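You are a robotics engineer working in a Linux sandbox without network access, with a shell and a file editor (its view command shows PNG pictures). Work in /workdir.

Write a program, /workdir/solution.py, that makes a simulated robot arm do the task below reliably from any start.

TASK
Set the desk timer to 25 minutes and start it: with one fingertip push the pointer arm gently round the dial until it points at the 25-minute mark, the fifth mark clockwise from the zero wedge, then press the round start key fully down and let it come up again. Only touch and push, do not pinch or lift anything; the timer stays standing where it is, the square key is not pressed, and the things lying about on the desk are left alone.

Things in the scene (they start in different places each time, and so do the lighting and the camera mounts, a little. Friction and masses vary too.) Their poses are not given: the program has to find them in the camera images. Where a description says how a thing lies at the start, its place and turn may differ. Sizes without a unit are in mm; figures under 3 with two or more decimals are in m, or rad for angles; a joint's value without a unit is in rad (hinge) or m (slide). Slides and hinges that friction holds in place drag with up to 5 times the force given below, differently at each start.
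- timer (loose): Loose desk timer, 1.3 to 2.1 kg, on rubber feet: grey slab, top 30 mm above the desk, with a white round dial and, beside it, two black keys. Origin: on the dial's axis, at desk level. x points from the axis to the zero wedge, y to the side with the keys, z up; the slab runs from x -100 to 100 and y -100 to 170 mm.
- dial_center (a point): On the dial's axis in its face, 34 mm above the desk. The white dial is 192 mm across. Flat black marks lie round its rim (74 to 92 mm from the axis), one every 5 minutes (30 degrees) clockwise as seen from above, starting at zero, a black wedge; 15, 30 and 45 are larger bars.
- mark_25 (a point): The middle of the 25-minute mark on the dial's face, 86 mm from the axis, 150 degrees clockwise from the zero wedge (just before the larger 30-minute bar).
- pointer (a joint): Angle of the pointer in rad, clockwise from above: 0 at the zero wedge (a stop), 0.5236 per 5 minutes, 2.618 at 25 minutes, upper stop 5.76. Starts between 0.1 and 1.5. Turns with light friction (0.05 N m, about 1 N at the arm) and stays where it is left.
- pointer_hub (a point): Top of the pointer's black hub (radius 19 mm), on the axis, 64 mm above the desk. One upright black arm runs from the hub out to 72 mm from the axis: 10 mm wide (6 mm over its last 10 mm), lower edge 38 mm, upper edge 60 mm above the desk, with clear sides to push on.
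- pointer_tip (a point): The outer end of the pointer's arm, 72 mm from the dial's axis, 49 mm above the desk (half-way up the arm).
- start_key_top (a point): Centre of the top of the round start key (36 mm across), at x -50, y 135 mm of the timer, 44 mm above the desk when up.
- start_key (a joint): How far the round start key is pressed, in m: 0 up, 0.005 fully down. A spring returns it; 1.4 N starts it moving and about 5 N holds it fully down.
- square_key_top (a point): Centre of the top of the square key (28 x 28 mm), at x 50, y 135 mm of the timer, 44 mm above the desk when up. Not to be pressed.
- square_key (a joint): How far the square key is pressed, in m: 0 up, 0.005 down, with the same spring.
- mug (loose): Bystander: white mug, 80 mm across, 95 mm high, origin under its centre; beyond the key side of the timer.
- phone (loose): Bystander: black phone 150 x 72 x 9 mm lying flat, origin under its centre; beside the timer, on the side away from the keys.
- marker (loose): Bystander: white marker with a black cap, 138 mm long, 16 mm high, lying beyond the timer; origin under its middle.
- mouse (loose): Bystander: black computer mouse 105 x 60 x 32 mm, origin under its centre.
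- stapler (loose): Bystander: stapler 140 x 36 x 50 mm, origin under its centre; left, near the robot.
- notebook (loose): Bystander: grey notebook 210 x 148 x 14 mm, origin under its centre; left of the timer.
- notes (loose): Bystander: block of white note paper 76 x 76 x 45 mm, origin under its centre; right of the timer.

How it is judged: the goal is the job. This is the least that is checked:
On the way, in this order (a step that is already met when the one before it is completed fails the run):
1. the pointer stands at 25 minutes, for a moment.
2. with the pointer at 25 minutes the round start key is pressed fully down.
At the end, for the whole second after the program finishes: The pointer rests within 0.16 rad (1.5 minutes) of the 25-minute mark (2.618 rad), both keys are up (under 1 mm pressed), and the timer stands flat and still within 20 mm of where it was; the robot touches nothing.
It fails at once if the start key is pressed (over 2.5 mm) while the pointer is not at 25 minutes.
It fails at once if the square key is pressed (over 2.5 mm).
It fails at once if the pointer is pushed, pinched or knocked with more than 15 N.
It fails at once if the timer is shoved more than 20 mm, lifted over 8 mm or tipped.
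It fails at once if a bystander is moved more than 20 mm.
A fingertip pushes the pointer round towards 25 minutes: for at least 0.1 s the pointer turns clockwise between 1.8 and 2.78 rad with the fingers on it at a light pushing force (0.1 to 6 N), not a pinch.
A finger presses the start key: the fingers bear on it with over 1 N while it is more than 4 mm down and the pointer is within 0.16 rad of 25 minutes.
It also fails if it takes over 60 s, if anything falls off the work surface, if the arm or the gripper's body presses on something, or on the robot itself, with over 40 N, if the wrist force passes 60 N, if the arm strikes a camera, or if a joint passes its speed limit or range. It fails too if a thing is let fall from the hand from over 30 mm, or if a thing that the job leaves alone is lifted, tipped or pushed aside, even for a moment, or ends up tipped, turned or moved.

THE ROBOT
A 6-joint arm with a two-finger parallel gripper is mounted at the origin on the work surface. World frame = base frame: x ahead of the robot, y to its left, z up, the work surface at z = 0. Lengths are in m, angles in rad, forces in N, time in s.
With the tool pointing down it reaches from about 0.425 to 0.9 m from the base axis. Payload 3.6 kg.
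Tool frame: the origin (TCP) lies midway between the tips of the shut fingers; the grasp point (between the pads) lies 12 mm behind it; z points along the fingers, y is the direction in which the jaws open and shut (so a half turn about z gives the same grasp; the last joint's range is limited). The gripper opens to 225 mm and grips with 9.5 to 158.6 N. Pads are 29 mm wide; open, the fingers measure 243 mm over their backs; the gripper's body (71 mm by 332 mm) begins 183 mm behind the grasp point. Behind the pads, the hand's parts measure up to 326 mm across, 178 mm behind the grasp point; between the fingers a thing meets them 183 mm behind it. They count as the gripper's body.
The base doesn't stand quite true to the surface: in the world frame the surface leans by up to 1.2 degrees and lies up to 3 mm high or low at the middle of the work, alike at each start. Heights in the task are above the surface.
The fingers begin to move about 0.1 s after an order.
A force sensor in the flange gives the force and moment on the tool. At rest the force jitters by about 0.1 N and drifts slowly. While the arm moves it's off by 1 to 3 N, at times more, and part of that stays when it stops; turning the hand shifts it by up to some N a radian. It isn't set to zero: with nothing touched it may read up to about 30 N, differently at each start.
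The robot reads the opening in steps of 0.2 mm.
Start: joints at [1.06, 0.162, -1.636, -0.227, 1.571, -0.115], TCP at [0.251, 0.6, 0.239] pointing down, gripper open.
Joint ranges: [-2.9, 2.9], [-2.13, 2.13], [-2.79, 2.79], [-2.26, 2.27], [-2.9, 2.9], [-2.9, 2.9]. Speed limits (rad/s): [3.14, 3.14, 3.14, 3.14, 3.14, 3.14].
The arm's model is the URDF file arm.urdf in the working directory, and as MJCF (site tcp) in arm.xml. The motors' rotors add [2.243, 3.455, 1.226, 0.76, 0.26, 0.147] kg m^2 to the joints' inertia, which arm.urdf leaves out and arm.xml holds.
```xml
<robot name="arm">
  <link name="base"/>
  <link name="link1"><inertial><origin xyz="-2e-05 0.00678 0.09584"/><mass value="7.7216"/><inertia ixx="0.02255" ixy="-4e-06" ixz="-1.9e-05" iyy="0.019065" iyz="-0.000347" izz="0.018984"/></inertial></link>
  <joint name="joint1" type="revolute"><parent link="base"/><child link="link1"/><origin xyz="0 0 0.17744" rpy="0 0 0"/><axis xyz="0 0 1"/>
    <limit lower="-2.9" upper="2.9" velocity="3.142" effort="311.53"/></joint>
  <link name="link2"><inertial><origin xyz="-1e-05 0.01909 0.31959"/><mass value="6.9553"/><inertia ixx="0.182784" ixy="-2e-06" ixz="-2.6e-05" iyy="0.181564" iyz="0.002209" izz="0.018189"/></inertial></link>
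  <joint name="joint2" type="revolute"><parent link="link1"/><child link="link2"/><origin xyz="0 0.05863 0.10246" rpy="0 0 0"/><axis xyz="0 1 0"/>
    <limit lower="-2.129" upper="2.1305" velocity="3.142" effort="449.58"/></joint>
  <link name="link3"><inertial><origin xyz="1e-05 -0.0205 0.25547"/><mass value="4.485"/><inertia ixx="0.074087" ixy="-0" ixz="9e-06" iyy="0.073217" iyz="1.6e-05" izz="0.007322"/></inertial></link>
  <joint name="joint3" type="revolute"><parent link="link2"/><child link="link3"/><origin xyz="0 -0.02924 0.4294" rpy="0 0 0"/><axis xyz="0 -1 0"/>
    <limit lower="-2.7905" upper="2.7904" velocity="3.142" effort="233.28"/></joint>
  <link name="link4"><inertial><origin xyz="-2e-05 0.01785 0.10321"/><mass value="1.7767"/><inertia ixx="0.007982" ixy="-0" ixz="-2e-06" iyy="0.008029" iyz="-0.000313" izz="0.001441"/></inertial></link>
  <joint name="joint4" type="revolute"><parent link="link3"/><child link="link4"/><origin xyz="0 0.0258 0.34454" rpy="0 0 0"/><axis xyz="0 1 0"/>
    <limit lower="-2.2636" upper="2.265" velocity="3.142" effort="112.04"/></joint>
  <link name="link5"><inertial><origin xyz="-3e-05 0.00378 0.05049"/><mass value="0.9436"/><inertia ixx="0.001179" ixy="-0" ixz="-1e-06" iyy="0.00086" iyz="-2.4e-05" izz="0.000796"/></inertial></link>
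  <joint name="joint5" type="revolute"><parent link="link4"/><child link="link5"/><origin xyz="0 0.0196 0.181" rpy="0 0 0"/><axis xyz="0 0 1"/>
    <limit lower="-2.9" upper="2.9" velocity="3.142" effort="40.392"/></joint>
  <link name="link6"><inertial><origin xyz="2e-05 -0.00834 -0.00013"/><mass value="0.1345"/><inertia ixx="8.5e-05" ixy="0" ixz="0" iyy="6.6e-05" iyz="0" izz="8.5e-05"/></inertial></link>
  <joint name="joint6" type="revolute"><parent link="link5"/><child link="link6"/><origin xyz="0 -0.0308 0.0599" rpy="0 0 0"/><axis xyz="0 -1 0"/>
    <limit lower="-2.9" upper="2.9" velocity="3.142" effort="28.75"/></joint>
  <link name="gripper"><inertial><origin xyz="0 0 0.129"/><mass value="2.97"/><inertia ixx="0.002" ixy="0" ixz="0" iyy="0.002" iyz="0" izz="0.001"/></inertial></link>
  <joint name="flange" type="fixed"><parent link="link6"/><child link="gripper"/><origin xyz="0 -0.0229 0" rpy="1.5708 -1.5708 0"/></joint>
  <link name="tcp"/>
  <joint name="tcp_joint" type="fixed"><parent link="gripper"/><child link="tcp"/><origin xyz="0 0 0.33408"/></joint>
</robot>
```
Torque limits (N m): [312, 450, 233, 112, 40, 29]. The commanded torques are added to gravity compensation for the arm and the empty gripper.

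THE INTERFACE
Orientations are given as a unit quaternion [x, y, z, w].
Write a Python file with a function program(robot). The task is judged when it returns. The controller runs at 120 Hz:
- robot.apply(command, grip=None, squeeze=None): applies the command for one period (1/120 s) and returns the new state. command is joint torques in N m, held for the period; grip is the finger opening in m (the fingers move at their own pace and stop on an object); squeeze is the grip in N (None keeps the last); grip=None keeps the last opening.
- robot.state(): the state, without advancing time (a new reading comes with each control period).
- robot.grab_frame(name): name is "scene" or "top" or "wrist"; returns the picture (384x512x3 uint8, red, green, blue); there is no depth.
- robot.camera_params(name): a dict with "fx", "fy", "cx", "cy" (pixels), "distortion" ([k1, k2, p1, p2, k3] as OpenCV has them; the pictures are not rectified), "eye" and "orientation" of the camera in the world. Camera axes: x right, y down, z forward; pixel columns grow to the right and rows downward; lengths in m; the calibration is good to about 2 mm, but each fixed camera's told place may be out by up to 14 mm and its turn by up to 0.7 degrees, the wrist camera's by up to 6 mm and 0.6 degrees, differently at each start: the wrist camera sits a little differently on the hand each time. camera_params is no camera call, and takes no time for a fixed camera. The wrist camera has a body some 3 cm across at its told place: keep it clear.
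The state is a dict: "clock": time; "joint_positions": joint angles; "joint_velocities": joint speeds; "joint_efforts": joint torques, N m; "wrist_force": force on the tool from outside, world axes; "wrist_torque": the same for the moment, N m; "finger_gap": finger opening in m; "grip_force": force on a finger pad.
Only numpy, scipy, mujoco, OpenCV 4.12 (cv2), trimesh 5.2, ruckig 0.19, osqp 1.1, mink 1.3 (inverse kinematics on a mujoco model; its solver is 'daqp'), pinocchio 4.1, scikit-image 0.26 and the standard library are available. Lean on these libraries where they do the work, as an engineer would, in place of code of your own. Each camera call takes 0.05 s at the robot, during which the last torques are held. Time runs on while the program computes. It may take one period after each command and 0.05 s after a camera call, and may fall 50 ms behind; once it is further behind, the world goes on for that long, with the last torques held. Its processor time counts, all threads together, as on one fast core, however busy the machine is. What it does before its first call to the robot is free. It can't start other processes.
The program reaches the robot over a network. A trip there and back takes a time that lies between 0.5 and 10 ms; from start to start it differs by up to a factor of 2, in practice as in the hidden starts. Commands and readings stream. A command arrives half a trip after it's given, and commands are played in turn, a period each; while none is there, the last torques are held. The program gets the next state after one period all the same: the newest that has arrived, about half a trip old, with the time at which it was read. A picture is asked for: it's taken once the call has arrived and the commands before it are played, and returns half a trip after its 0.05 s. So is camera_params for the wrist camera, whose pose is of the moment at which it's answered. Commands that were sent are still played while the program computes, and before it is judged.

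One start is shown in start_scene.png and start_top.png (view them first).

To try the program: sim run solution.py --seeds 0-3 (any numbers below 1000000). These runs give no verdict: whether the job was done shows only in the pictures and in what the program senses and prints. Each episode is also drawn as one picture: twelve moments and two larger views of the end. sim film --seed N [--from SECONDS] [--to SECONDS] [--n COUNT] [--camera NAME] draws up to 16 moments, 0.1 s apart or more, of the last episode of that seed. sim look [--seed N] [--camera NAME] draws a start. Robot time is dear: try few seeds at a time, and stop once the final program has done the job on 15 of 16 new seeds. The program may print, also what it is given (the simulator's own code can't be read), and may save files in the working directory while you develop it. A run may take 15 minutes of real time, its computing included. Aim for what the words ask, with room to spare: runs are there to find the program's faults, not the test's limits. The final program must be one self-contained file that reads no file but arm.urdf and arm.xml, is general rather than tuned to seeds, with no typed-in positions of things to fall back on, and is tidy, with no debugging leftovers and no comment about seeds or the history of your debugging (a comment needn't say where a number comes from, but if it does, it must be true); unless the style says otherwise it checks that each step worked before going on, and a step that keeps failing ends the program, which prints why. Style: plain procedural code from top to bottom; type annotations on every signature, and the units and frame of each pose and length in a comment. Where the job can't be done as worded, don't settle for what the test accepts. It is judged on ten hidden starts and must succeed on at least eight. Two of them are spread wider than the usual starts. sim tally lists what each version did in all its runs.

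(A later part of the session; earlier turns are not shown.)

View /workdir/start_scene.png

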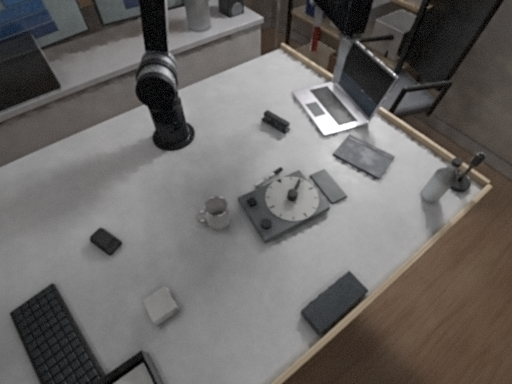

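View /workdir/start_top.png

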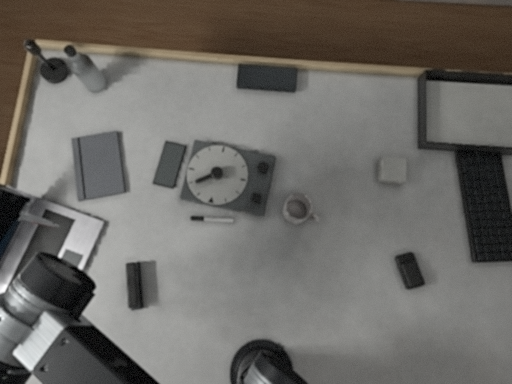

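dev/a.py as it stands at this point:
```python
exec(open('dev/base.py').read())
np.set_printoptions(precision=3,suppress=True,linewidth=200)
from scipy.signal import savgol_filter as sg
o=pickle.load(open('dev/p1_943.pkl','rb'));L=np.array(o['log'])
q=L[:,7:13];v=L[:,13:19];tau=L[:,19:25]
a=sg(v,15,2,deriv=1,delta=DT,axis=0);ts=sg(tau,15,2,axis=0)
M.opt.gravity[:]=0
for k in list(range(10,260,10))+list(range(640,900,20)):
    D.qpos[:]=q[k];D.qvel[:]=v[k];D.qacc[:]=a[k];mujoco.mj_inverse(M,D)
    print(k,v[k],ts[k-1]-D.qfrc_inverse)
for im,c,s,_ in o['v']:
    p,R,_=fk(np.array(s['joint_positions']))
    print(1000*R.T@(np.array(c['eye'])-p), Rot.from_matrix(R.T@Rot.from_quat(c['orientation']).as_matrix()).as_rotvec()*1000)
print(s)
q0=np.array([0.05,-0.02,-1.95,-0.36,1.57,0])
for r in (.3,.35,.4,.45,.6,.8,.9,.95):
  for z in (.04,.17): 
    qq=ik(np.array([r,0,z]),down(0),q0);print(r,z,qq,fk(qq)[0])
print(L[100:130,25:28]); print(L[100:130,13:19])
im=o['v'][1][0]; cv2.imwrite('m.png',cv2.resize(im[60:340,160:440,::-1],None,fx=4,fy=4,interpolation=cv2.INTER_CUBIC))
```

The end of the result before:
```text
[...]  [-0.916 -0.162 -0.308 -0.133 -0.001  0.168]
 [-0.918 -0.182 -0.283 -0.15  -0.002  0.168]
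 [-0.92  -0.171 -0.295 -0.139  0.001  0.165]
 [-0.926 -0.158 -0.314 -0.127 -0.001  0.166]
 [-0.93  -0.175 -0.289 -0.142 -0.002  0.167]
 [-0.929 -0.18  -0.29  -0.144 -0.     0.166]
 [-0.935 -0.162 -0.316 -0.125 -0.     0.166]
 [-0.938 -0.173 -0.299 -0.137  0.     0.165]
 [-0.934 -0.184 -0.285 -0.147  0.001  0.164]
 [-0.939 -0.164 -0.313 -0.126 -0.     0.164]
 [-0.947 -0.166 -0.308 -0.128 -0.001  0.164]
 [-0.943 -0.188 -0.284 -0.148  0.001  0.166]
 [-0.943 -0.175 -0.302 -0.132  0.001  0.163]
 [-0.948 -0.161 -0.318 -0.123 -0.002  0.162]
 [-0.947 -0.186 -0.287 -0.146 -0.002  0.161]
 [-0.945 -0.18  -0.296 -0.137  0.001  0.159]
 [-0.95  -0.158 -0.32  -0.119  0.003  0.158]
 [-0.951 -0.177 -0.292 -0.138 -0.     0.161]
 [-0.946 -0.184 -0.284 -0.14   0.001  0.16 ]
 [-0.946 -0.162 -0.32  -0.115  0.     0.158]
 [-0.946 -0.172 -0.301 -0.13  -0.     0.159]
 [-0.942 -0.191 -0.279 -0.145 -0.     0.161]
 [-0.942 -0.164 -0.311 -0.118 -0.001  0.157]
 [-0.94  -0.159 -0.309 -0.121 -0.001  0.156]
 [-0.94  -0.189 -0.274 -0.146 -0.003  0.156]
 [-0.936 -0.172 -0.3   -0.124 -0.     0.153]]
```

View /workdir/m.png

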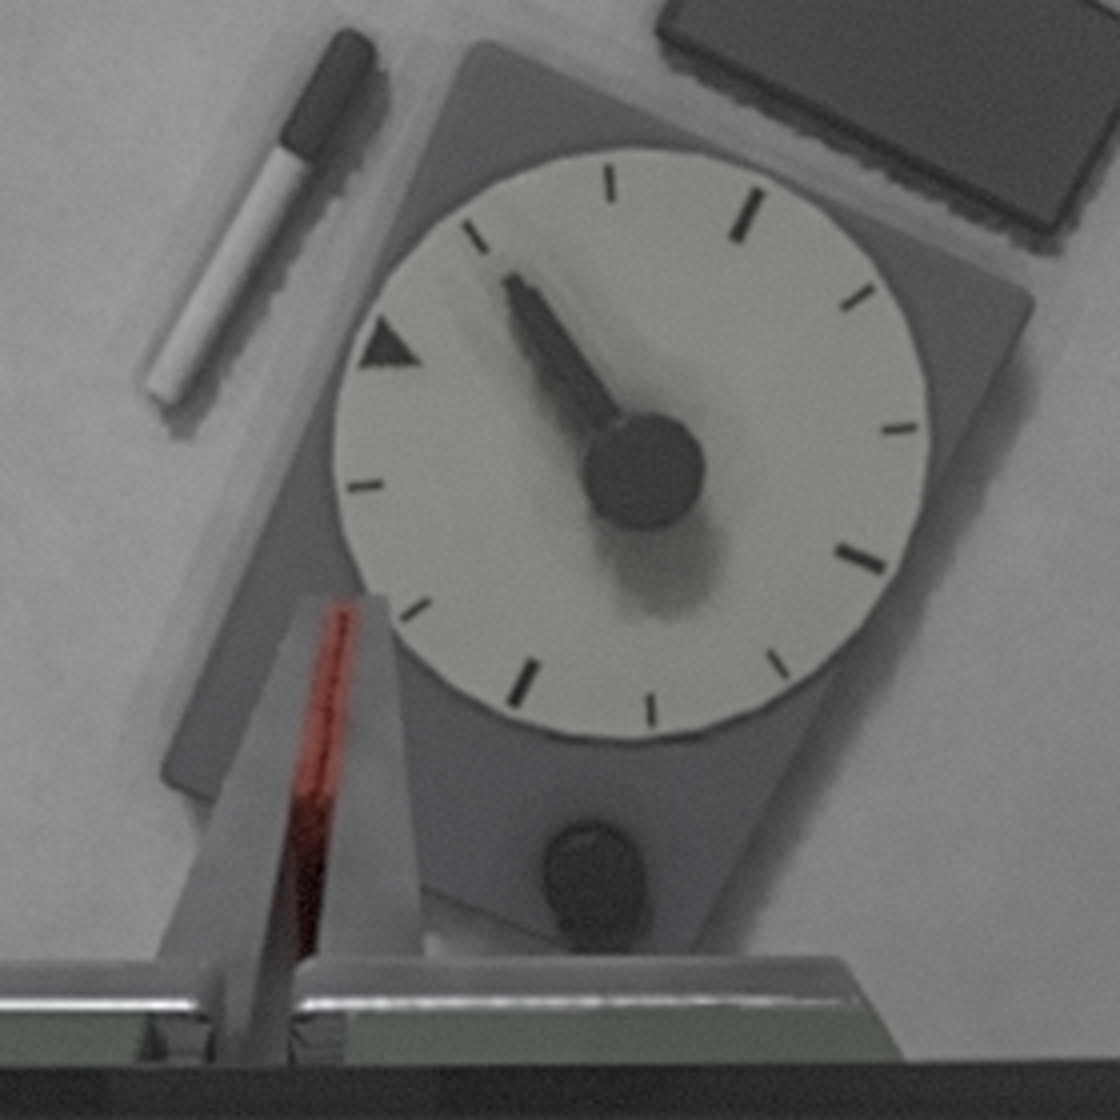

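```bash
cd /workdir; cat > dev/plot.py <<'E'
import numpy as np,cv2
def plot(panels,t,fn='m.png',W=1500,H=200):
    im=np.full((H*len(panels),W,3),255,np.uint8)
    cols=[(0,0,220),(0,150,0),(220,0,0),(0,160,200),(200,0,200),(0,0,0)]
    for i,(n,Y) in enumerate(panels):
        Y=Y.reshape(len(t),-1);lo,hi=Y.min(),Y.max()+1e-9
        X=(t-t[0])/(t[-1]-t[0])*(W-1)
        y0=int(H*i+H-5-(0-lo)/(hi-lo)*(H-10))
        if lo<0<hi: cv2.line(im,(0,y0),(W,y0),(200,200,200))
        for j in range(Y.shape[1]):
            cv2.polylines(im,[np.c_[X,H*i+H-5-(Y[:,j]-lo)/(hi-lo)*(H-10)].astype(np.int32)],False,cols[j%6],1,cv2.LINE_AA)
        cv2.putText(im,f'{n} [{lo:.3g},{hi:.3g}]',(5,H*i+15),0,.5,(0,0,0));cv2.line(im,(0,H*i),(W,H*i),(0,0,0))
    for s in range(int(t[0])+1,int(t[-1])+1):
        x=int((s-t[0])/(t[-1]-t[0])*W);cv2.putText(im,str(s),(x,H*len(panels)-3),0,.4,(0,0,0))
    cv2.imwrite(fn,im)
E
python3 -c "
import sys;sys.path.insert(0,'dev')
from plot import *;import pickle
L=np.array(pickle.load(open('dev/p1_943.pkl','rb'))['log'])[:300]
dq=np.diff(L[:,7:13],axis=0,prepend=L[:1,7:13])*120
plot([('v',L[:,14:19]),('dq',dq[:,1:]),('v1',L[:,13]),('tau',L[:,19:25]),('F',L[:,25:28])],L[:,0])"
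```

View /workdir/m.png

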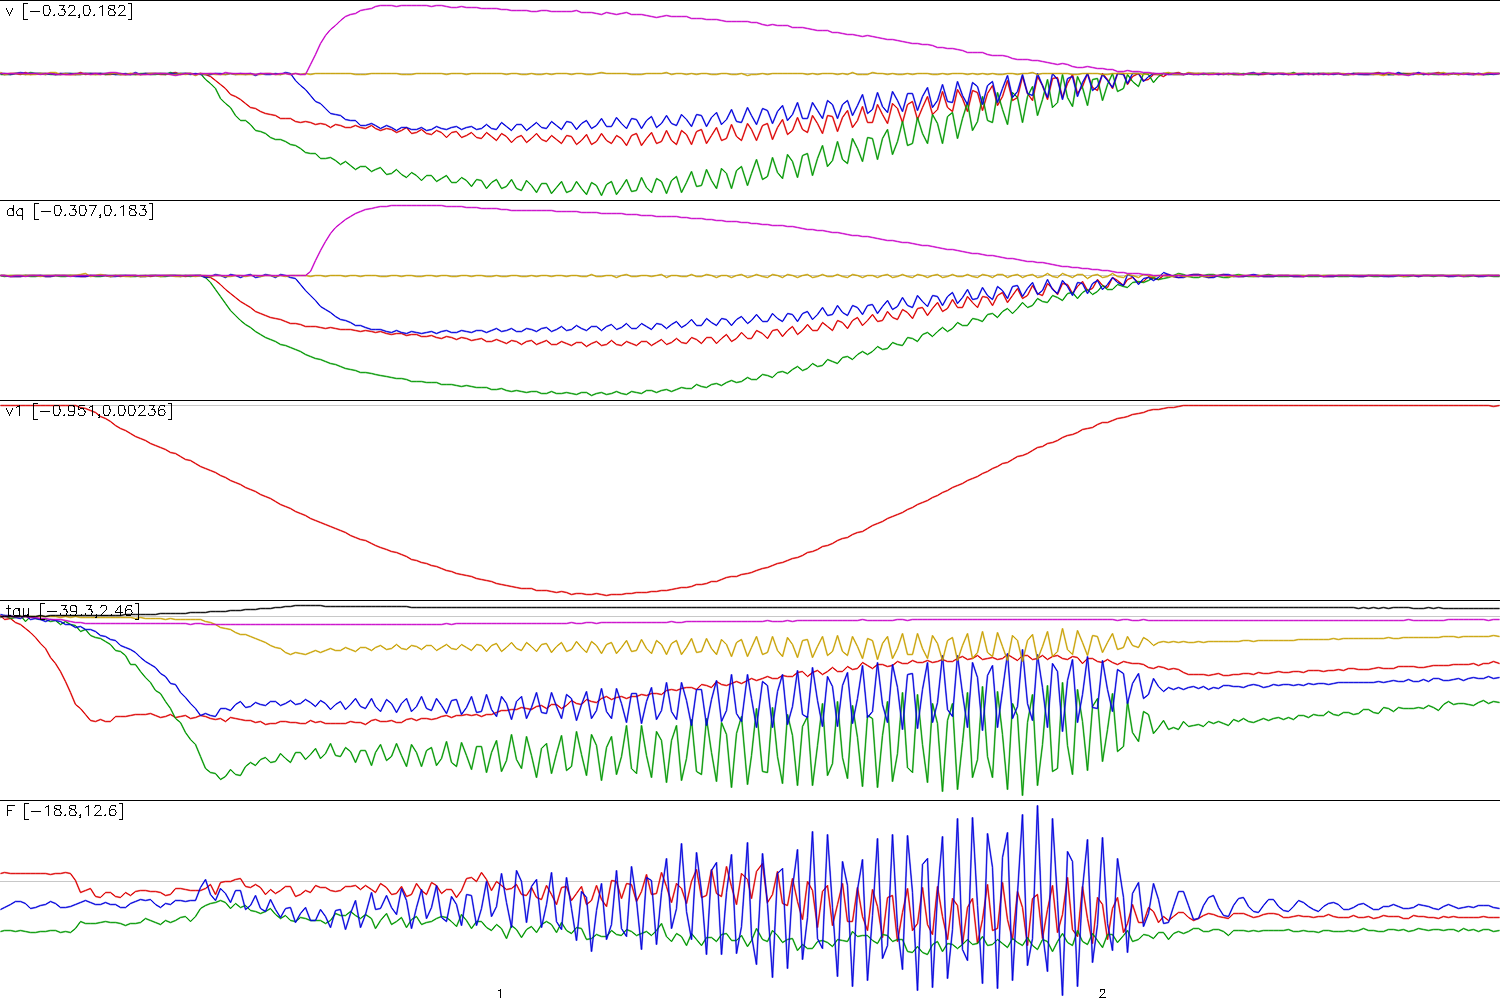

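```bash
cd /workdir; cat > solution.py <<'E'
"""Set the desk timer to 25 minutes with one fingertip and press its start key.

Units are m, rad, s, N and N m; image positions are in pixels. A pose is a 4x4
matrix. Frames:
  world   the robot's base, z up
  tool    origin between the fingertips, z along the fingers, y across the jaws
  timer   origin on the dial's axis at desk level, x to the zero wedge, y to the keys
  camera  x right, y down, z forward
Dial angles count clockwise from the zero wedge, as seen from above.
"""
from typing import Any, NamedTuple

import cv2
import mink
import mujoco
import numpy as np
import ruckig
from scipy.interpolate import CubicSpline
from scipy.ndimage import center_of_mass, label
from scipy.optimize import least_squares
from scipy.spatial.transform import Rotation

# The timer: lengths in m in the timer frame, dial angles in rad.
FACE_Z = 0.034
DIAL_RADIUS = 0.096
HUB_RADIUS = 0.019
ARM_HALF_WIDTH = 0.005
ARM_MID_Z = 0.049
ARM_TOP_Z = 0.060
START_KEY = np.array([-0.050, 0.135, 0.044])
SQUARE_KEY = np.array([0.050, 0.135, 0.044])
KEY_TRAVEL = 0.005
MARK_ANGLES = np.arange(1, 12) * np.pi / 6
MARK_RADII = np.where(np.arange(1, 12) % 3 == 0, 0.083, 0.086)  # of their middles
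GOAL_ANGLE = 5 * np.pi / 6

# The plan: lengths in m in the timer frame, angles in rad.
FINGER_THICKNESS = 0.009
PUSH_RADIUS = 0.058   # far out on the arm, where the least force turns it
PUSH_Z = 0.046        # fingertip height: clear of the face, well down the arm's side
PUSH_TOE = 0.08       # the finger's outer edge leads by this angle
PUSH_GAP = 0.012      # between finger and arm as the finger comes down
CLEAR_Z = 0.085       # fingertip height just above the timer
TRAVEL_Z = 0.200      # fingertip height for looking and for turning the hand
ANGLE_TOLERANCE = 0.05
ATTEMPTS = 3

# The arm: one value per joint, in rad, kg m^2, N m and N m s/rad.
DT = 1 / 120
MODEL = mujoco.MjModel.from_xml_path("arm.xml")
DATA = mujoco.MjData(MODEL)
ROTOR_INERTIA = MODEL.dof_armature.copy()
JOINT_LIMITS = MODEL.jnt_range[:, 1] - 0.08
MODEL.jnt_limited[:] = False  # solve_path() sees to the limits
TORQUE_LIMITS = np.array([312.0, 450.0, 233.0, 112.0, 40.0, 29.0])
DRY_FRICTION = np.array([10.5, 21.0, 13.0, 5.0, 1.8, 1.45])  # a little under the measured
VISCOUS_FRICTION = np.array([6.0, 8.0, 6.0, 3.0, 1.0, 0.8])
KP, KD, KI = 600.0, 36.0, 3000.0  # per unit inertia: 1/s^2, 1/s, 1/s^3


class StepFailed(Exception):
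    """A step did not work, and the job cannot go on."""


class View(NamedTuple):
    """A picture, and how it was taken."""
    grey: np.ndarray
    intrinsics: np.ndarray  # 3x3, pixels
    distortion: np.ndarray
    camera: np.ndarray      # camera pose in the world, as told


# ---------------------------------------------------------------- geometry

def make_pose(position: np.ndarray, rotation_vector: np.ndarray) -> np.ndarray:
    """Pose from a position (m) and a rotation vector (rad) in the same frame."""
    pose = np.eye(4)
    pose[:3, :3] = Rotation.from_rotvec(rotation_vector).as_matrix()
    pose[:3, 3] = position
    return pose


def level_pose(position: np.ndarray, yaw: float) -> np.ndarray:
    """Pose at a position (m), turned by yaw (rad) about z."""
    return make_pose(position, np.array([0.0, 0.0, yaw]))


def down_pose(position: np.ndarray, yaw: float) -> np.ndarray:
    """Tool pose in the world at a position (m): fingers down, tool x at yaw (rad)."""
    return level_pose(position, yaw) @ np.diag([1.0, -1.0, -1.0, 1.0])


def yaw_of(pose: np.ndarray) -> float:
    """Heading (rad) of a pose's x axis in its parent frame."""
    return float(np.arctan2(pose[1, 0], pose[0, 0]))


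def transform(pose: np.ndarray, points: np.ndarray) -> np.ndarray:
    """Points (..., 3; m) in a pose's own frame, expressed in its parent frame."""
    return points @ pose[:3, :3].T + pose[:3, 3]


def dial_points(angle: np.ndarray | float, radius: np.ndarray | float, z: float) -> np.ndarray:
    """Points (..., 3; m, timer frame) at dial angles (rad), radii and height z (m)."""
    x, y = radius * np.cos(angle), -radius * np.sin(angle)
    return np.stack([x, y, np.full_like(x, z)], axis=-1)


def grid_points(xs: np.ndarray, ys: np.ndarray, z: float) -> np.ndarray:
    """Level grid (len(xs), len(ys), 3; m) at height z, in the frame of xs and ys."""
    x, y = np.meshgrid(xs, ys, indexing="ij")
    return np.stack([x, y, np.full_like(x, z)], axis=-1)


# ---------------------------------------------------------------- motion

def joints_now(robot: Any) -> np.ndarray:
    """The measured joint angles (rad)."""
    return np.array(robot.state()["joint_positions"])


def tool_pose(joints: np.ndarray) -> np.ndarray:
    """Tool pose in the world for the given joint angles (rad)."""
    DATA.qpos[:] = joints
    mujoco.mj_kinematics(MODEL, DATA)
    pose = np.eye(4)
    pose[:3, :3] = DATA.site("tcp").xmat.reshape(3, 3)
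    pose[:3, 3] = DATA.site("tcp").xpos
    return pose


def solve_path(poses: list[np.ndarray], seed: np.ndarray, recentre: bool = False) -> np.ndarray:
    """Joint angles (n, 6; rad) for successive tool poses in the world.

    With recentre the hand may be half a turn round, whichever way leaves the last joint
    more room. At its limit that joint stops, which leaves the fingertip on its path.
    """
    configuration = mink.Configuration(MODEL, seed)
    task = mink.FrameTask("tcp", "site", position_cost=1.0, orientation_cost=1.0, lm_damping=1.0)
    path = []
    for pose in poses:
        task.set_target(mink.SE3.from_matrix(pose))
        for _ in range(100):
            if np.linalg.norm(task.compute_error(configuration)) < 1e-5:
                break
            step = mink.solve_ik(configuration, [task], 1.0, "daqp", damping=1e-6, limits=[])
            configuration.integrate_inplace(step, 1.0)
        else:
            raise StepFailed(f"the arm cannot reach {pose[:3, 3].round(3)}")
        path.append(configuration.q)
    path = np.array(path)
    if recentre:
        path[:, 5] -= np.pi * np.round((path[:, 5].min() + path[:, 5].max()) / (2 * np.pi))
    path[:, 5] = np.clip(path[:, 5], -JOINT_LIMITS[5], JOINT_LIMITS[5])
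    if np.any(np.abs(path) > JOINT_LIMITS):
        raise StepFailed(f"the way to {poses[-1][:3, 3].round(3)} passes a joint limit")
    return path


def time_path(path: np.ndarray, length: float, speed: float) -> np.ndarray:
    """Joint angles (rad), one row per period, along a path of evenly spaced rows.

    The path's length and its top speed (per s) are in any one unit.
    """
    ramp = 0.35  # s to gather speed
    request = ruckig.InputParameter(1)
    request.target_position = [max(length, 1e-4)]
    request.max_velocity = [speed]
    request.max_acceleration = [speed / ramp]
    request.max_jerk = [3 * speed / ramp**2]
    profile = ruckig.Trajectory(1)
    ruckig.Ruckig(1).calculate(request, profile)
    done = [profile.at_time(t)[0][0] for t in np.arange(0.0, profile.duration + DT, DT)]
    return CubicSpline(np.linspace(0.0, request.target_position[0], len(path)), path)(done)


def follow(robot: Any, trajectory: np.ndarray, force_jump: float = np.inf,
           grip: float | None = None) -> bool:
    """Track joint angles (rad, one row per period), then leave the arm at rest.

    Stops early and returns False if the wrist force changes by force_jump (N) within
    0.3 s; over longer times the sensor drifts. grip is the finger opening (m).
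    """
    wanted = np.vstack([trajectory, np.tile(trajectory[-1], (24, 1))])
    speeds = np.gradient(wanted, DT, axis=0)
    accelerations = np.gradient(speeds, DT, axis=0)
    inertia, integral = np.zeros((6, 6)), np.zeros(6)
    state = before = robot.state()
    forces = [np.array(state["wrist_force"])] * 36  # smoothed, world axes
    link_speed = np.zeros(6)
    free = True
    for k in range(len(wanted)):
        joints = np.array(state["joint_positions"])
        DATA.qpos[:] = joints
        mujoco.mj_forward(MODEL, DATA)
        mujoco.mj_fullM(MODEL, DATA, inertia)
        # The joints are springy. Damping the momentum of rotors and links together,
        # rather than the rotors' speed alone, does not excite that vibration.
        if state["clock"] > before["clock"]:
            link_speed = (joints - before["joint_positions"]) / (state["clock"] - before["clock"])
        rotor_speed = (np.array(state["joint_velocities"]) + before["joint_velocities"]) / 2
        momentum = inertia @ link_speed + ROTOR_INERTIA * (rotor_speed - link_speed)
        error = wanted[k] - joints
        integral = np.clip(integral + KI * DT * inertia @ error, -DRY_FRICTION, DRY_FRICTION)
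        ahead = min(k + 2, len(wanted) - 1)  # the torque takes effect a little later
        torque = (inertia @ (accelerations[ahead] + KP * error + KD * speeds[k]) - KD * momentum
                  + integral + VISCOUS_FRICTION * speeds[ahead]
                  + DRY_FRICTION * np.tanh((speeds[ahead] + 6.0 * error) / 0.006))
        before = state
        state = robot.apply(np.clip(torque, -TORQUE_LIMITS, TORQUE_LIMITS), grip=grip)
        forces.append(0.7 * forces[-1] + 0.3 * np.array(state["wrist_force"]))
        if np.linalg.norm(forces[-1] - forces[-36]) > force_jump:
            free = False
            break
    rest(robot, 0.05)
    return free


def rest(robot: Any, duration: float) -> np.ndarray:
    """Let joint friction hold the arm for duration (s); the mean wrist force (N, world axes)."""
    states = [robot.apply(np.zeros(6)) for _ in range(round(duration / DT))]
    return np.mean([state["wrist_force"] for state in states], axis=0)


def move_joints(robot: Any, goal: np.ndarray, grip: float | None = None) -> None:
    """Move through free space to the given joint angles (rad), setting the opening (m)."""
    start = joints_now(robot)
    duration = np.max(np.abs(goal - start) / [0.8, 0.6, 0.8, 0.8, 0.8, 1.6])  # s at top speed
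    follow(robot, time_path(np.array([start, goal]), duration, 1.0), grip=grip)
    if np.max(np.abs(joints_now(robot) - goal)) > 0.03:
        raise StepFailed("the arm did not get where it was sent")


def move_line(robot: Any, goal: np.ndarray, speed: float, force_jump: float = np.inf) -> bool:
    """Move the fingertip straight to goal (m, world) at speed (m/s); False if it met something."""
    joints = joints_now(robot)
    start = tool_pose(joints)
    poses = [down_pose(point, yaw_of(start)) for point in np.linspace(start[:3, 3], goal, 6)]
    path = solve_path(poses, joints)
    path[0] = joints
    length = float(np.linalg.norm(goal - start[:3, 3]))
    return follow(robot, time_path(path, length, speed), force_jump)


def rise(robot: Any, timer: np.ndarray) -> None:
    """Lift the fingertip straight up to the travel height over the timer (pose in the world)."""
    x, y = tool_pose(joints_now(robot))[:2, 3]
    move_line(robot, np.array([x, y, timer[2, 3] + TRAVEL_Z]), 0.2)


def shut_fingers(robot: Any) -> None:
    """Wait for the fingers to be shut, so that their tips are at the tool's origin."""
    for _ in range(round(3.0 / DT)):
        if robot.apply(np.zeros(6), grip=0.0, squeeze=15.0)["finger_gap"] < 0.001:
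            return
    raise StepFailed("the fingers did not shut")


# ---------------------------------------------------------------- vision

def take_view(robot: Any, name: str) -> View:
    """Take a picture with the named camera while the arm rests."""
    rest(robot, 0.1)
    grey = cv2.cvtColor(robot.grab_frame(name), cv2.COLOR_RGB2GRAY).astype(np.float32)
    told = robot.camera_params(name)
    intrinsics = np.array([[told["fx"], 0, told["cx"]], [0, told["fy"], told["cy"]], [0, 0, 1]])
    camera = make_pose(told["eye"], Rotation.from_quat(told["orientation"]).as_rotvec())
    return View(grey, intrinsics, np.array(told["distortion"], dtype=float), camera)


def project(view: View, points: np.ndarray) -> np.ndarray:
    """Pixels (..., 2) at which points (..., 3; m, world) appear."""
    local = transform(np.linalg.inv(view.camera), points)
    x, y = local[..., 0] / local[..., 2], local[..., 1] / local[..., 2]
    k1, k2, p1, p2, k3 = view.distortion
    r2 = np.minimum(x * x + y * y, 2.0)  # the model folds back far outside the picture
    radial = 1 + r2 * (k1 + r2 * (k2 + r2 * k3))
    bent = np.stack([x * radial + 2 * p1 * x * y + p2 * (r2 + 2 * x * x),
                     y * radial + 2 * p2 * x * y + p1 * (r2 + 2 * y * y)], axis=-1)
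    return bent * np.diag(view.intrinsics)[:2] + view.intrinsics[:2, 2]


def sample(view: View, points: np.ndarray) -> np.ndarray:
    """Brightness (rows, columns) seen at a grid of points (rows, columns, 3; m, world)."""
    pixels = project(view, points).astype(np.float32)
    return cv2.remap(view.grey, pixels, None, cv2.INTER_LINEAR, borderMode=cv2.BORDER_REPLICATE)


def find_dial(view: View, around: np.ndarray, reach: float, step: float) -> tuple[np.ndarray, float]:
    """Find the white dial with its dark hub within reach (m) of around (m, world).

    Returns the timer's origin (m, world) to about step (m), and the match (at most 1).
    """
    half = round(1.12 * DIAL_RADIUS / step)
    radius = step * np.hypot(*np.mgrid[-half:half + 1, -half:half + 1])
    white = (radius < DIAL_RADIUS) & (radius > HUB_RADIUS)
    mask = (radius <= half * step) & ((radius < HUB_RADIUS) | (radius > 0.75 * DIAL_RADIUS))
    mask |= (radius > 0.03) & (radius < 0.045)
    count = round(reach / step) + half
    offsets = step * np.arange(-count, count + 1)
    grid = grid_points(around[0] + offsets, around[1] + offsets, around[2] + FACE_Z)
    picture = np.log(sample(view, grid) + 10.0)
    picture += np.indices(picture.shape).sum(axis=0) % 2 * np.float32(0.05)  # blank areas score 0
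    scores = cv2.matchTemplate(picture - picture.mean(), white.astype(np.float32),
                               cv2.TM_CCOEFF_NORMED, mask=mask.astype(np.float32))
    _, match, _, (column, row) = cv2.minMaxLoc(np.nan_to_num(scores, posinf=0.0))
    return grid[row + half, column + half] - [0.0, 0.0, FACE_Z], match


def score_yaws(view: View, origin: np.ndarray, yaws: np.ndarray) -> np.ndarray:
    """How well marks, wedge and keys match for each yaw (rad) of a timer at origin (m, world)."""
    angle, radius = np.meshgrid(np.radians(np.arange(-180, 180)), np.arange(0.082, 0.091, 0.002))
    ring = dial_points(angle, radius, FACE_Z).reshape(-1, 3)
    minutes = np.round(angle / (np.pi / 6))
    half_width = np.select([minutes == 0, minutes % 3 == 0], [0.007, 0.003], 0.002)
    on_mark = (radius * np.abs(angle - minutes * np.pi / 6) < half_width).ravel()
    band = grid_points(np.arange(-0.088, 0.09, 0.008), np.arange(0.111, 0.16, 0.008),
                       START_KEY[2]).reshape(-1, 3)
    on_key = np.minimum(np.linalg.norm(band - START_KEY, axis=1),
                        np.linalg.norm(band - SQUARE_KEY, axis=1)) < 0.017
    turns = Rotation.from_rotvec(np.outer(yaws, [0, 0, 1])).as_matrix()
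    scores = np.zeros(len(yaws))
    for points, black in ((ring, on_mark), (band, on_key)):
        seen = sample(view, points @ turns.transpose(0, 2, 1) + origin)
        white = np.float32(~black)[None]
        scores += cv2.matchTemplate(seen, white, cv2.TM_CCOEFF_NORMED)[:, 0]
    return scores


def find_marks(view: View, timer: np.ndarray) -> tuple[np.ndarray, np.ndarray]:
    """The marks seen near where a timer pose (world) puts them.

    Returns their middles (n, 3; m, timer frame) and their pixels (n, 2).
    """
    step, half = 0.001, 110
    offsets = step * np.arange(-half, half + 1)
    face = sample(view, transform(timer, grid_points(offsets, offsets, FACE_Z)))
    paper = cv2.morphologyEx(cv2.GaussianBlur(face, (0, 0), 0.7), cv2.MORPH_CLOSE,
                             cv2.getStructuringElement(cv2.MORPH_ELLIPSE, (11, 11)))
    ink = 1.0 - face / np.maximum(paper, 1.0)
    blobs, _ = label(ink > 0.2)
    areas = np.bincount(blobs.ravel()) * step**2
    sized = [i for i in range(1, len(areas)) if 20e-6 < areas[i] < 170e-6]
    centres = np.reshape(center_of_mass(ink - 0.2, blobs, sized), (-1, 2))
    found = np.column_stack([(centres - half) * step, np.full(len(sized), FACE_Z)])
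    marks = dial_points(MARK_ANGLES, MARK_RADII, FACE_Z)
    mark, blob = np.nonzero(np.linalg.norm(marks[:, None] - found, axis=2) < 0.006)
    return marks[mark], project(view, transform(timer, found[blob]))


def corrected(view: View, mount: np.ndarray) -> View:
    """A wrist view with its camera shifted (m), turned (rad) and its focal length scaled.

    mount holds those seven errors, in the camera's frame.
    """
    zoom = np.ones((3, 3)) + np.diag([mount[6], mount[6], 0.0])
    return view._replace(camera=view.camera @ make_pose(mount[:3], mount[3:6]),
                         intrinsics=view.intrinsics * zoom)


def fit_timer(views: list[View], guesses: list[np.ndarray],
              spread: np.ndarray) -> tuple[np.ndarray, np.ndarray]:
    """Fit the timer's pose (world) and the wrist camera's mount errors to the dial's marks.

    guesses are rough timer poses (world), one per view. spread says how far the result is
    expected to be from the first of them (3 m and 3 rad, timer frame) and from a true
    mount (7 values, see corrected).
    """
    sightings = [find_marks(view, guess) for view, guess in zip(views, guesses)]

    def misses(x: np.ndarray) -> np.ndarray:
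        """Pixel errors (n, 2) for a pose change and mount errors, given as shares of spread."""
        change = x * spread
        timer = guesses[0] @ make_pose(change[:3], change[3:6])
        return np.vstack([project(corrected(view, change[6:]), transform(timer, marks)) - pixels
                          for view, (marks, pixels) in zip(views, sightings)])

    def residuals(x: np.ndarray) -> np.ndarray:
        """Pixel errors with outliers played down, then the expectations."""
        scaled = misses(x).ravel() / 0.2
        return np.concatenate([2.0 * np.arcsinh(scaled / 2.0), x])

    x = least_squares(residuals, np.zeros(13), max_nfev=40, ftol=1e-4).x
    agreeing = np.sum(np.linalg.norm(misses(x), axis=1) < 1.0)
    if agreeing < 6 * len(views):
        raise StepFailed(f"only {agreeing} dial marks fit in {len(views)} wrist pictures")
    change = x * spread
    return guesses[0] @ make_pose(change[:3], change[3:6]), change[6:]


def read_pointer(view: View, timer: np.ndarray) -> float:
    """The pointer's dial angle (rad), given the timer's pose (world)."""
    angles = np.arange(-0.6, 2 * np.pi - 0.6, 0.005)
    points = dial_points(angles, np.arange(0.038, 0.059, 0.002)[:, None], ARM_MID_Z)
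    profile = sample(view, transform(timer, points)).mean(axis=0)
    black, white = profile.min(), np.median(profile)
    runs, _ = label(profile < black + 0.3 * (white - black))  # shadows are lighter than this
    arm = angles[runs == runs[np.argmin(profile)]]
    if black > 0.8 * white or not 0.1 < np.ptp(arm) < 0.5:
        raise StepFailed("the pointer cannot be made out on the dial")
    return float(arm.mean())


# ---------------------------------------------------------------- the job

def spot_timer(robot: Any) -> np.ndarray:
    """The timer's rough origin (m, world), from a fixed camera."""
    for name in ("top", "scene") * ATTEMPTS:
        within_reach = np.array([0.5, 0.0, 0.0])  # m, world: the middle of the search
        origin, match = find_dial(take_view(robot, name), within_reach, 0.6, 0.005)
        if match > 0.55:
            return origin
    raise StepFailed("neither fixed camera shows the timer's dial")


def survey(robot: Any, origin: np.ndarray) -> tuple[np.ndarray, np.ndarray, float]:
    """Look at the timer near origin (m, world) from several sides with the wrist camera.

    Turning and tilting the hand tells the camera's mount errors from the timer's place.
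    Returns the timer's pose (world), the mount errors and the pointer's angle (rad).
    """
    bearing = np.arctan2(origin[1], origin[0])
    lean = 0.25 if np.hypot(origin[0], origin[1]) < 0.62 else -0.25  # towards mid-reach
    views, origins = [], []
    for turn, tilt, height in ((1.4, 0.0, TRAVEL_Z), (0.0, lean, TRAVEL_Z), (-1.6, 0.0, 0.15)):
        pivot = level_pose(origin, bearing + turn) @ make_pose(np.zeros(3), np.array([0, tilt, 0]))
        pose = pivot @ down_pose(np.array([-0.03, 0.0, height]), 0.0)
        move_joints(robot, solve_path([pose], joints_now(robot))[0])
        views.append(take_view(robot, "wrist"))
        origin, match = find_dial(views[-1], origin, 0.07, 0.002)
        if match < 0.5:
            raise StepFailed("the wrist camera does not show the dial")
        origins.append(origin)
    yaws = np.radians(np.arange(360))
    yaw = yaws[np.argmax(sum(score_yaws(v, o, yaws) for v, o in zip(views, origins)))]
    spread = np.array([0.02, 0.02, 0.006, 0.012, 0.012, 0.05] + [0.004] * 3 + [0.007] * 3 + [0.004])
    timer, mount = fit_timer(views, [level_pose(o, yaw) for o in origins], spread)
    angles = [read_pointer(corrected(view, mount), timer) for view in views]
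    if np.sort(np.abs(angles - np.median(angles)))[1] > 0.06:
        raise StepFailed(f"the pictures disagree about the pointer: {np.round(angles, 2)} rad")
    return timer, mount, float(np.median(angles))


def locate_timer(robot: Any) -> tuple[np.ndarray, np.ndarray, float]:
    """Survey the timer, again if need be; returns what survey does."""
    origin = spot_timer(robot)
    for _ in range(ATTEMPTS - 1):
        try:
            return survey(robot, origin)
        except StepFailed as reason:
            print(f"Looking again: {reason}.")
    return survey(robot, origin)


def inspect(robot: Any, timer: np.ndarray, mount: np.ndarray) -> tuple[np.ndarray, float]:
    """Look straight down on the dial; the timer's pose (world) and pointer's angle (rad) now."""
    joints = joints_now(robot)
    over_dial = level_pose(timer[:3, 3], yaw_of(tool_pose(joints)))
    pose = over_dial @ down_pose(np.array([-0.085, 0.0, TRAVEL_Z]), 0.0)  # fingers out of the way
    move_joints(robot, solve_path([pose], joints)[0])
    on_the_desk = np.array([0.003, 0.003, 1e-5, 1e-5, 1e-5, 0.03] + [1e-6] * 7)
    for attempt in range(1, ATTEMPTS + 1):
        view = corrected(take_view(robot, "wrist"), mount)
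        try:
            timer, _ = fit_timer([view], [timer], on_the_desk)
            return timer, read_pointer(view, timer)
        except StepFailed as reason:
            print(f"Picture {attempt} of the dial: {reason}.")
    raise StepFailed("the dial cannot be read")


def push_pose(timer: np.ndarray, angle: float, sense: float, gap: float, z: float) -> np.ndarray:
    """Tool pose (world) with one finger's back a gap (m) behind a pointer at angle (rad).

    sense is 1 for a clockwise push and -1 for the other way; z (m) is in the timer frame.
    """
    behind = ARM_HALF_WIDTH + FINGER_THICKNESS + gap
    pointer = timer @ level_pose(np.zeros(3), -angle)
    tip = transform(pointer, np.array([PUSH_RADIUS, sense * behind, z]))
    return down_pose(tip, yaw_of(pointer) - sense * PUSH_TOE)


def push_pointer(robot: Any, timer: np.ndarray, angle: float) -> None:
    """Push the pointer from angle (rad) round to the goal; timer is its pose in the world."""
    sense = float(np.sign(GOAL_ANGLE - angle))
    first = angle - sense * PUSH_GAP / PUSH_RADIUS
    # The hand turns with the pointer, so that the back of one finger stays against the arm.
    poses = [push_pose(timer, first, sense, 0.0, TRAVEL_Z)]
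    poses += [push_pose(timer, a, sense, 0.0, PUSH_Z) for a in np.linspace(first, GOAL_ANGLE, 20)]
    path = solve_path(poses, joints_now(robot), recentre=True)
    move_joints(robot, path[0], grip=0.0)
    shut_fingers(robot)
    move_line(robot, push_pose(timer, first, sense, 0.0, CLEAR_Z)[:3, 3], 0.15)
    if not move_line(robot, poses[1][:3, 3], 0.03, force_jump=7.0):
        print("The finger met something on its way down beside the pointer.")
    else:
        sweep = time_path(path[1:], abs(GOAL_ANGLE - first) * PUSH_RADIUS, 0.025)
        if not follow(robot, sweep, force_jump=9.0):
            print("The pointer resisted, so the push was broken off.")
        tool = tool_pose(joints_now(robot))
        away = tool[:3, 1] * np.sign(tool[:3, 1] @ np.cross([0, 0, sense], tool[:3, 3] - timer[:3, 3]))
        move_line(robot, tool[:3, 3] + 0.008 * away, 0.03)
    rise(robot, timer)


def press_start_key(robot: Any, timer: np.ndarray) -> bool:
    """Press the round key until it bottoms and let it go; timer is its pose in the world."""
    top = transform(timer, START_KEY)  # m, world
    up = timer[:3, 2]
    joints = joints_now(robot)
    above = down_pose(top + (TRAVEL_Z - START_KEY[2]) * up, yaw_of(tool_pose(joints)))
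    move_joints(robot, solve_path([above], joints)[0])
    move_line(robot, top + 0.010 * up, 0.12)
    unloaded = rest(robot, 0.2)
    # The spring's force grows slowly; at the bottom of the travel it jumps.
    stopped = not move_line(robot, top - (KEY_TRAVEL + 0.006) * up, 0.006, force_jump=6.0)
    load = (rest(robot, 0.3) - unloaded) @ up
    depth = (top - tool_pose(joints_now(robot))[:3, 3]) @ up
    move_line(robot, top + 0.010 * up, 0.03)
    rise(robot, timer)
    print(f"Start key: {1000 * depth:.1f} mm down with {load:.1f} N.")
    return stopped and load > 5.0 and depth > KEY_TRAVEL / 2


def set_and_start(robot: Any) -> None:
    """Do the job, raising StepFailed if a step keeps failing."""
    timer, mount, angle = locate_timer(robot)
    print(f"Timer at {timer[:3, 3].round(4)} m, pointer at {angle:.3f} rad.")

    for _ in range(ATTEMPTS):
        push_pointer(robot, timer, angle)
        timer, angle = inspect(robot, timer, mount)
        print(f"Pointer at {angle:.3f} rad, wanted {GOAL_ANGLE:.3f}.")
        if abs(angle - GOAL_ANGLE) < ANGLE_TOLERANCE:
            break
    else:
        raise StepFailed("the pointer would not stand at 25 minutes")

    for _ in range(ATTEMPTS):
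        if press_start_key(robot, timer):
            break
    else:
        raise StepFailed("the start key was not felt to bottom")

    timer, angle = inspect(robot, timer, mount)
    if abs(angle - GOAL_ANGLE) > 2 * ANGLE_TOLERANCE:
        raise StepFailed(f"the pointer has moved to {angle:.3f} rad")
    print(f"Timer set to {angle * 30 / np.pi:.1f} minutes and started.")


def program(robot: Any) -> None:
    """Entry point: do the job, or say why it could not be done."""
    try:
        set_and_start(robot)
    except StepFailed as reason:
        print(f"Gave up: {reason}.")
E
cat > dev/lsim.py <<'E'
import re,sys,numpy as np,mujoco,time
sys.path.insert(0,'.');sys.path.insert(0,'dev')
import solution as S
from plot import plot
class R:
    def __init__(s,delay=1,fs=1.,ks=1.,q0=[1.06,0.162,-1.636,-0.227,1.571,-0.115]):
        x=open('arm.xml').read();F=np.array([13,27,16.5,6.5,2.4,1.8])*fs;B=[6.5,9,7,3.5,1.2,.85];K=S.TORQUE_LIMITS*250*ks
        def f(m):
            i=int(m[1])-1
            return f'<joint name="j{i}" axis="{m[2]}" armature="{m[3]}" frictionloss="{F[i]}" damping="{B[i]}" solimpfriction="0.9999 0.9999 0.001" solreffriction="0.002 1"/><joint name="f{i}" axis="{m[2]}" stiffness="{K[i]}" damping="{K[i]*3e-4}" armature="0.002"/>'
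        x=re.sub(r'<joint name="joint(\d)" axis="([^"]*)" range="[^"]*" armature="([^"]*)"/>',f,x).replace('<worldbody>','<option gravity="0 0 0" timestep="%f" integrator="implicitfast"/><worldbody>'%(1/2400))
        s.m=mujoco.MjModel.from_xml_string(x);s.d=mujoco.MjData(s.m);s.d.qpos[::2]=q0;s.delay=delay;s.buf=[np.zeros(6)]*delay;s.log=[];s.s=s.rd()
    def rd(s):
        d=s.d;return dict(clock=d.time,joint_positions=d.qpos[::2]+d.qpos[1::2]+2e-6*np.random.randn(6),joint_velocities=d.qvel[::2]+.0012*np.random.randn(6),wrist_force=np.zeros(3),finger_gap=0)
    def state(s): return s.s
    def apply(s,t,grip=None,squeeze=None):
        for _ in range(20):
            s.buf.append(np.array(t));s.d.qfrc_applied[::2]=s.buf.pop(0);mujoco.mj_step(s.m,s.d)
        s.s=s.rd();s.log.append(np.r_[s.s['clock'],s.s['joint_positions'],s.s['joint_velocities'],t]);return s.s
of=S.follow
def run(delay,fs,ks,pl=False,pos=(.6,.1,0)):
    r=R(delay,fs,ks);E=[];segs=[]
    def fol(robot,tr,*a,**k):
        n=len(r.log);x=of(robot,tr,*a,**k);L=np.array(r.log[n:]);tr=np.vstack([tr[1:],np.tile(tr[-1],(len(L)-len(tr)+1,1))])
        e=np.array([S.tool_pose(a)[:3,3]-S.tool_pose(b)[:3,3] for a,b in zip(L[:,1:7],tr)])*1000
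        E.append(np.c_[L,e]);segs.append('%.1f/%.1f'%(np.abs(e).max(),np.abs(e[-1]).max()));return x
    S.follow=fol
    T=S.level_pose(np.array(pos),1.)
    S.push_pointer(r,T,0.2);S.print=lambda *a:0;S.press_start_key(r,T)
    E=np.vstack(E);print(delay,fs,ks,*segs,'rough %.3f'%np.abs(np.diff(E[:,13:19],2,axis=0)).mean())
    if pl: plot([('e',E[:,19:22]),('v',E[:,7:12]),('tau',E[:,13:19])],E[:,0],H=300)
if __name__=='__main__':
    for a in sys.argv[1:]: exec('S.'+a)
    run(20,1,1,True)
    for d,f,k in [(4,1,1),(44,1,1),(44,.75,1),(44,1.3,1),(44,1,.5),(20,1,.5),(20,1,2),(56,1,1)]: run(d,f,k)
    run(44,1,1,pos=(.8,0,0));run(44,1,1,pos=(.45,0.1,0))
E
python3 dev/lsim.py
```

View /workdir/m.png

```text
20 1 1 0.5/0.1 0.7/0.1 0.7/0.4 1.5/0.4 0.9/0.4 0.6/0.1 1.1/0.1 0.6/0.1 0.5/0.4 0.5/0.2 0.5/0.1 rough 0.151
4 1 1 0.5/0.1 0.6/0.1 0.6/0.4 1.4/0.4 0.8/0.4 0.5/0.1 1.1/0.1 0.6/0.1 0.4/0.3 0.5/0.3 0.5/0.1 rough 0.158
44 1 1 0.7/0.2 0.9/0.2 0.8/0.3 1.5/0.4 1.0/0.4 0.8/0.1 1.4/0.2 0.8/0.1 0.5/0.4 0.5/0.2 0.8/0.1 rough 0.156
44 0.75 1 0.5/0.2 0.5/0.2 0.4/0.3 0.5/0.4 0.4/0.3 0.5/0.1 0.5/0.2 0.4/0.1 0.4/0.3 0.3/0.2 0.4/0.1 rough 0.140
44 1.3 1 1.4/0.3 2.0/0.2 1.7/0.3 2.6/0.4 2.0/0.6 1.8/0.1 3.0/0.2 1.9/0.1 1.0/0.4 1.1/0.2 1.6/0.1 rough 0.183
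44 1 0.5 0.7/0.3 0.9/0.2 0.8/0.3 1.5/0.4 1.0/0.4 0.8/0.1 1.4/0.2 0.9/0.1 0.5/0.3 0.5/0.2 0.8/0.1 rough 0.160
20 1 0.5 0.5/0.1 0.7/0.2 0.7/0.4 1.5/0.4 0.9/0.4 0.6/0.1 1.1/0.2 0.7/0.1 0.5/0.3 0.5/0.2 0.5/0.1 rough 0.156
20 1 2 0.5/0.1 0.7/0.1 0.7/0.3 1.5/0.4 0.9/0.4 0.6/0.1 1.1/0.1 0.7/0.1 0.5/0.3 0.5/0.2 0.5/0.1 rough 0.148
56 1 1 3.0/0.3 1.7/0.7 1.7/0.1 2.0/0.3 0.7/0.4 2.1/0.8 1.6/0.4 2.2/0.4 0.7/0.3 0.6/0.2 1.8/0.3 rough 0.341
44 1 1 0.9/0.1 0.9/0.2 0.9/0.5 1.2/0.4 0.8/0.3 0.9/0.2 0.7/0.1 0.9/0.1 0.7/0.4 0.7/0.3 0.9/0.1 rough 0.181
Traceback (most recent call last):
  File "/workdir/dev/lsim.py", line 36, in <module>
    run(44,1,1,pos=(.8,0,0));run(44,1,1,pos=(.45,0.1,0))
                             ~~~^^^^^^^^^^^^^^^^^^^^^^^^
  File "/workdir/dev/lsim.py", line 29, in run
    S.push_pointer(r,T,0.2);S.print=lambda *a:0;S.press_start_key(r,T)
                                                ~~~~~~~~~~~~~~~~~^^^^^
  File "/workdir/solution.py", line 513, in press_start_key
    move_line(robot, top + 0.010 * up, 0.12)
    ~~~~~~~~~^^^^^^^^^^^^^^^^^^^^^^^^^^^^^^^
  File "/workdir/solution.py", line 239, in move_line
    path = solve_path(poses, joints)
  File "/workdir/solution.py", line 156, in solve_path
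    raise StepFailed(f"the way to {poses[-1][:3, 3].round(3)} passes a joint limit")
solution.StepFailed: the way to [0.309 0.131 0.054] passes a joint limit
```

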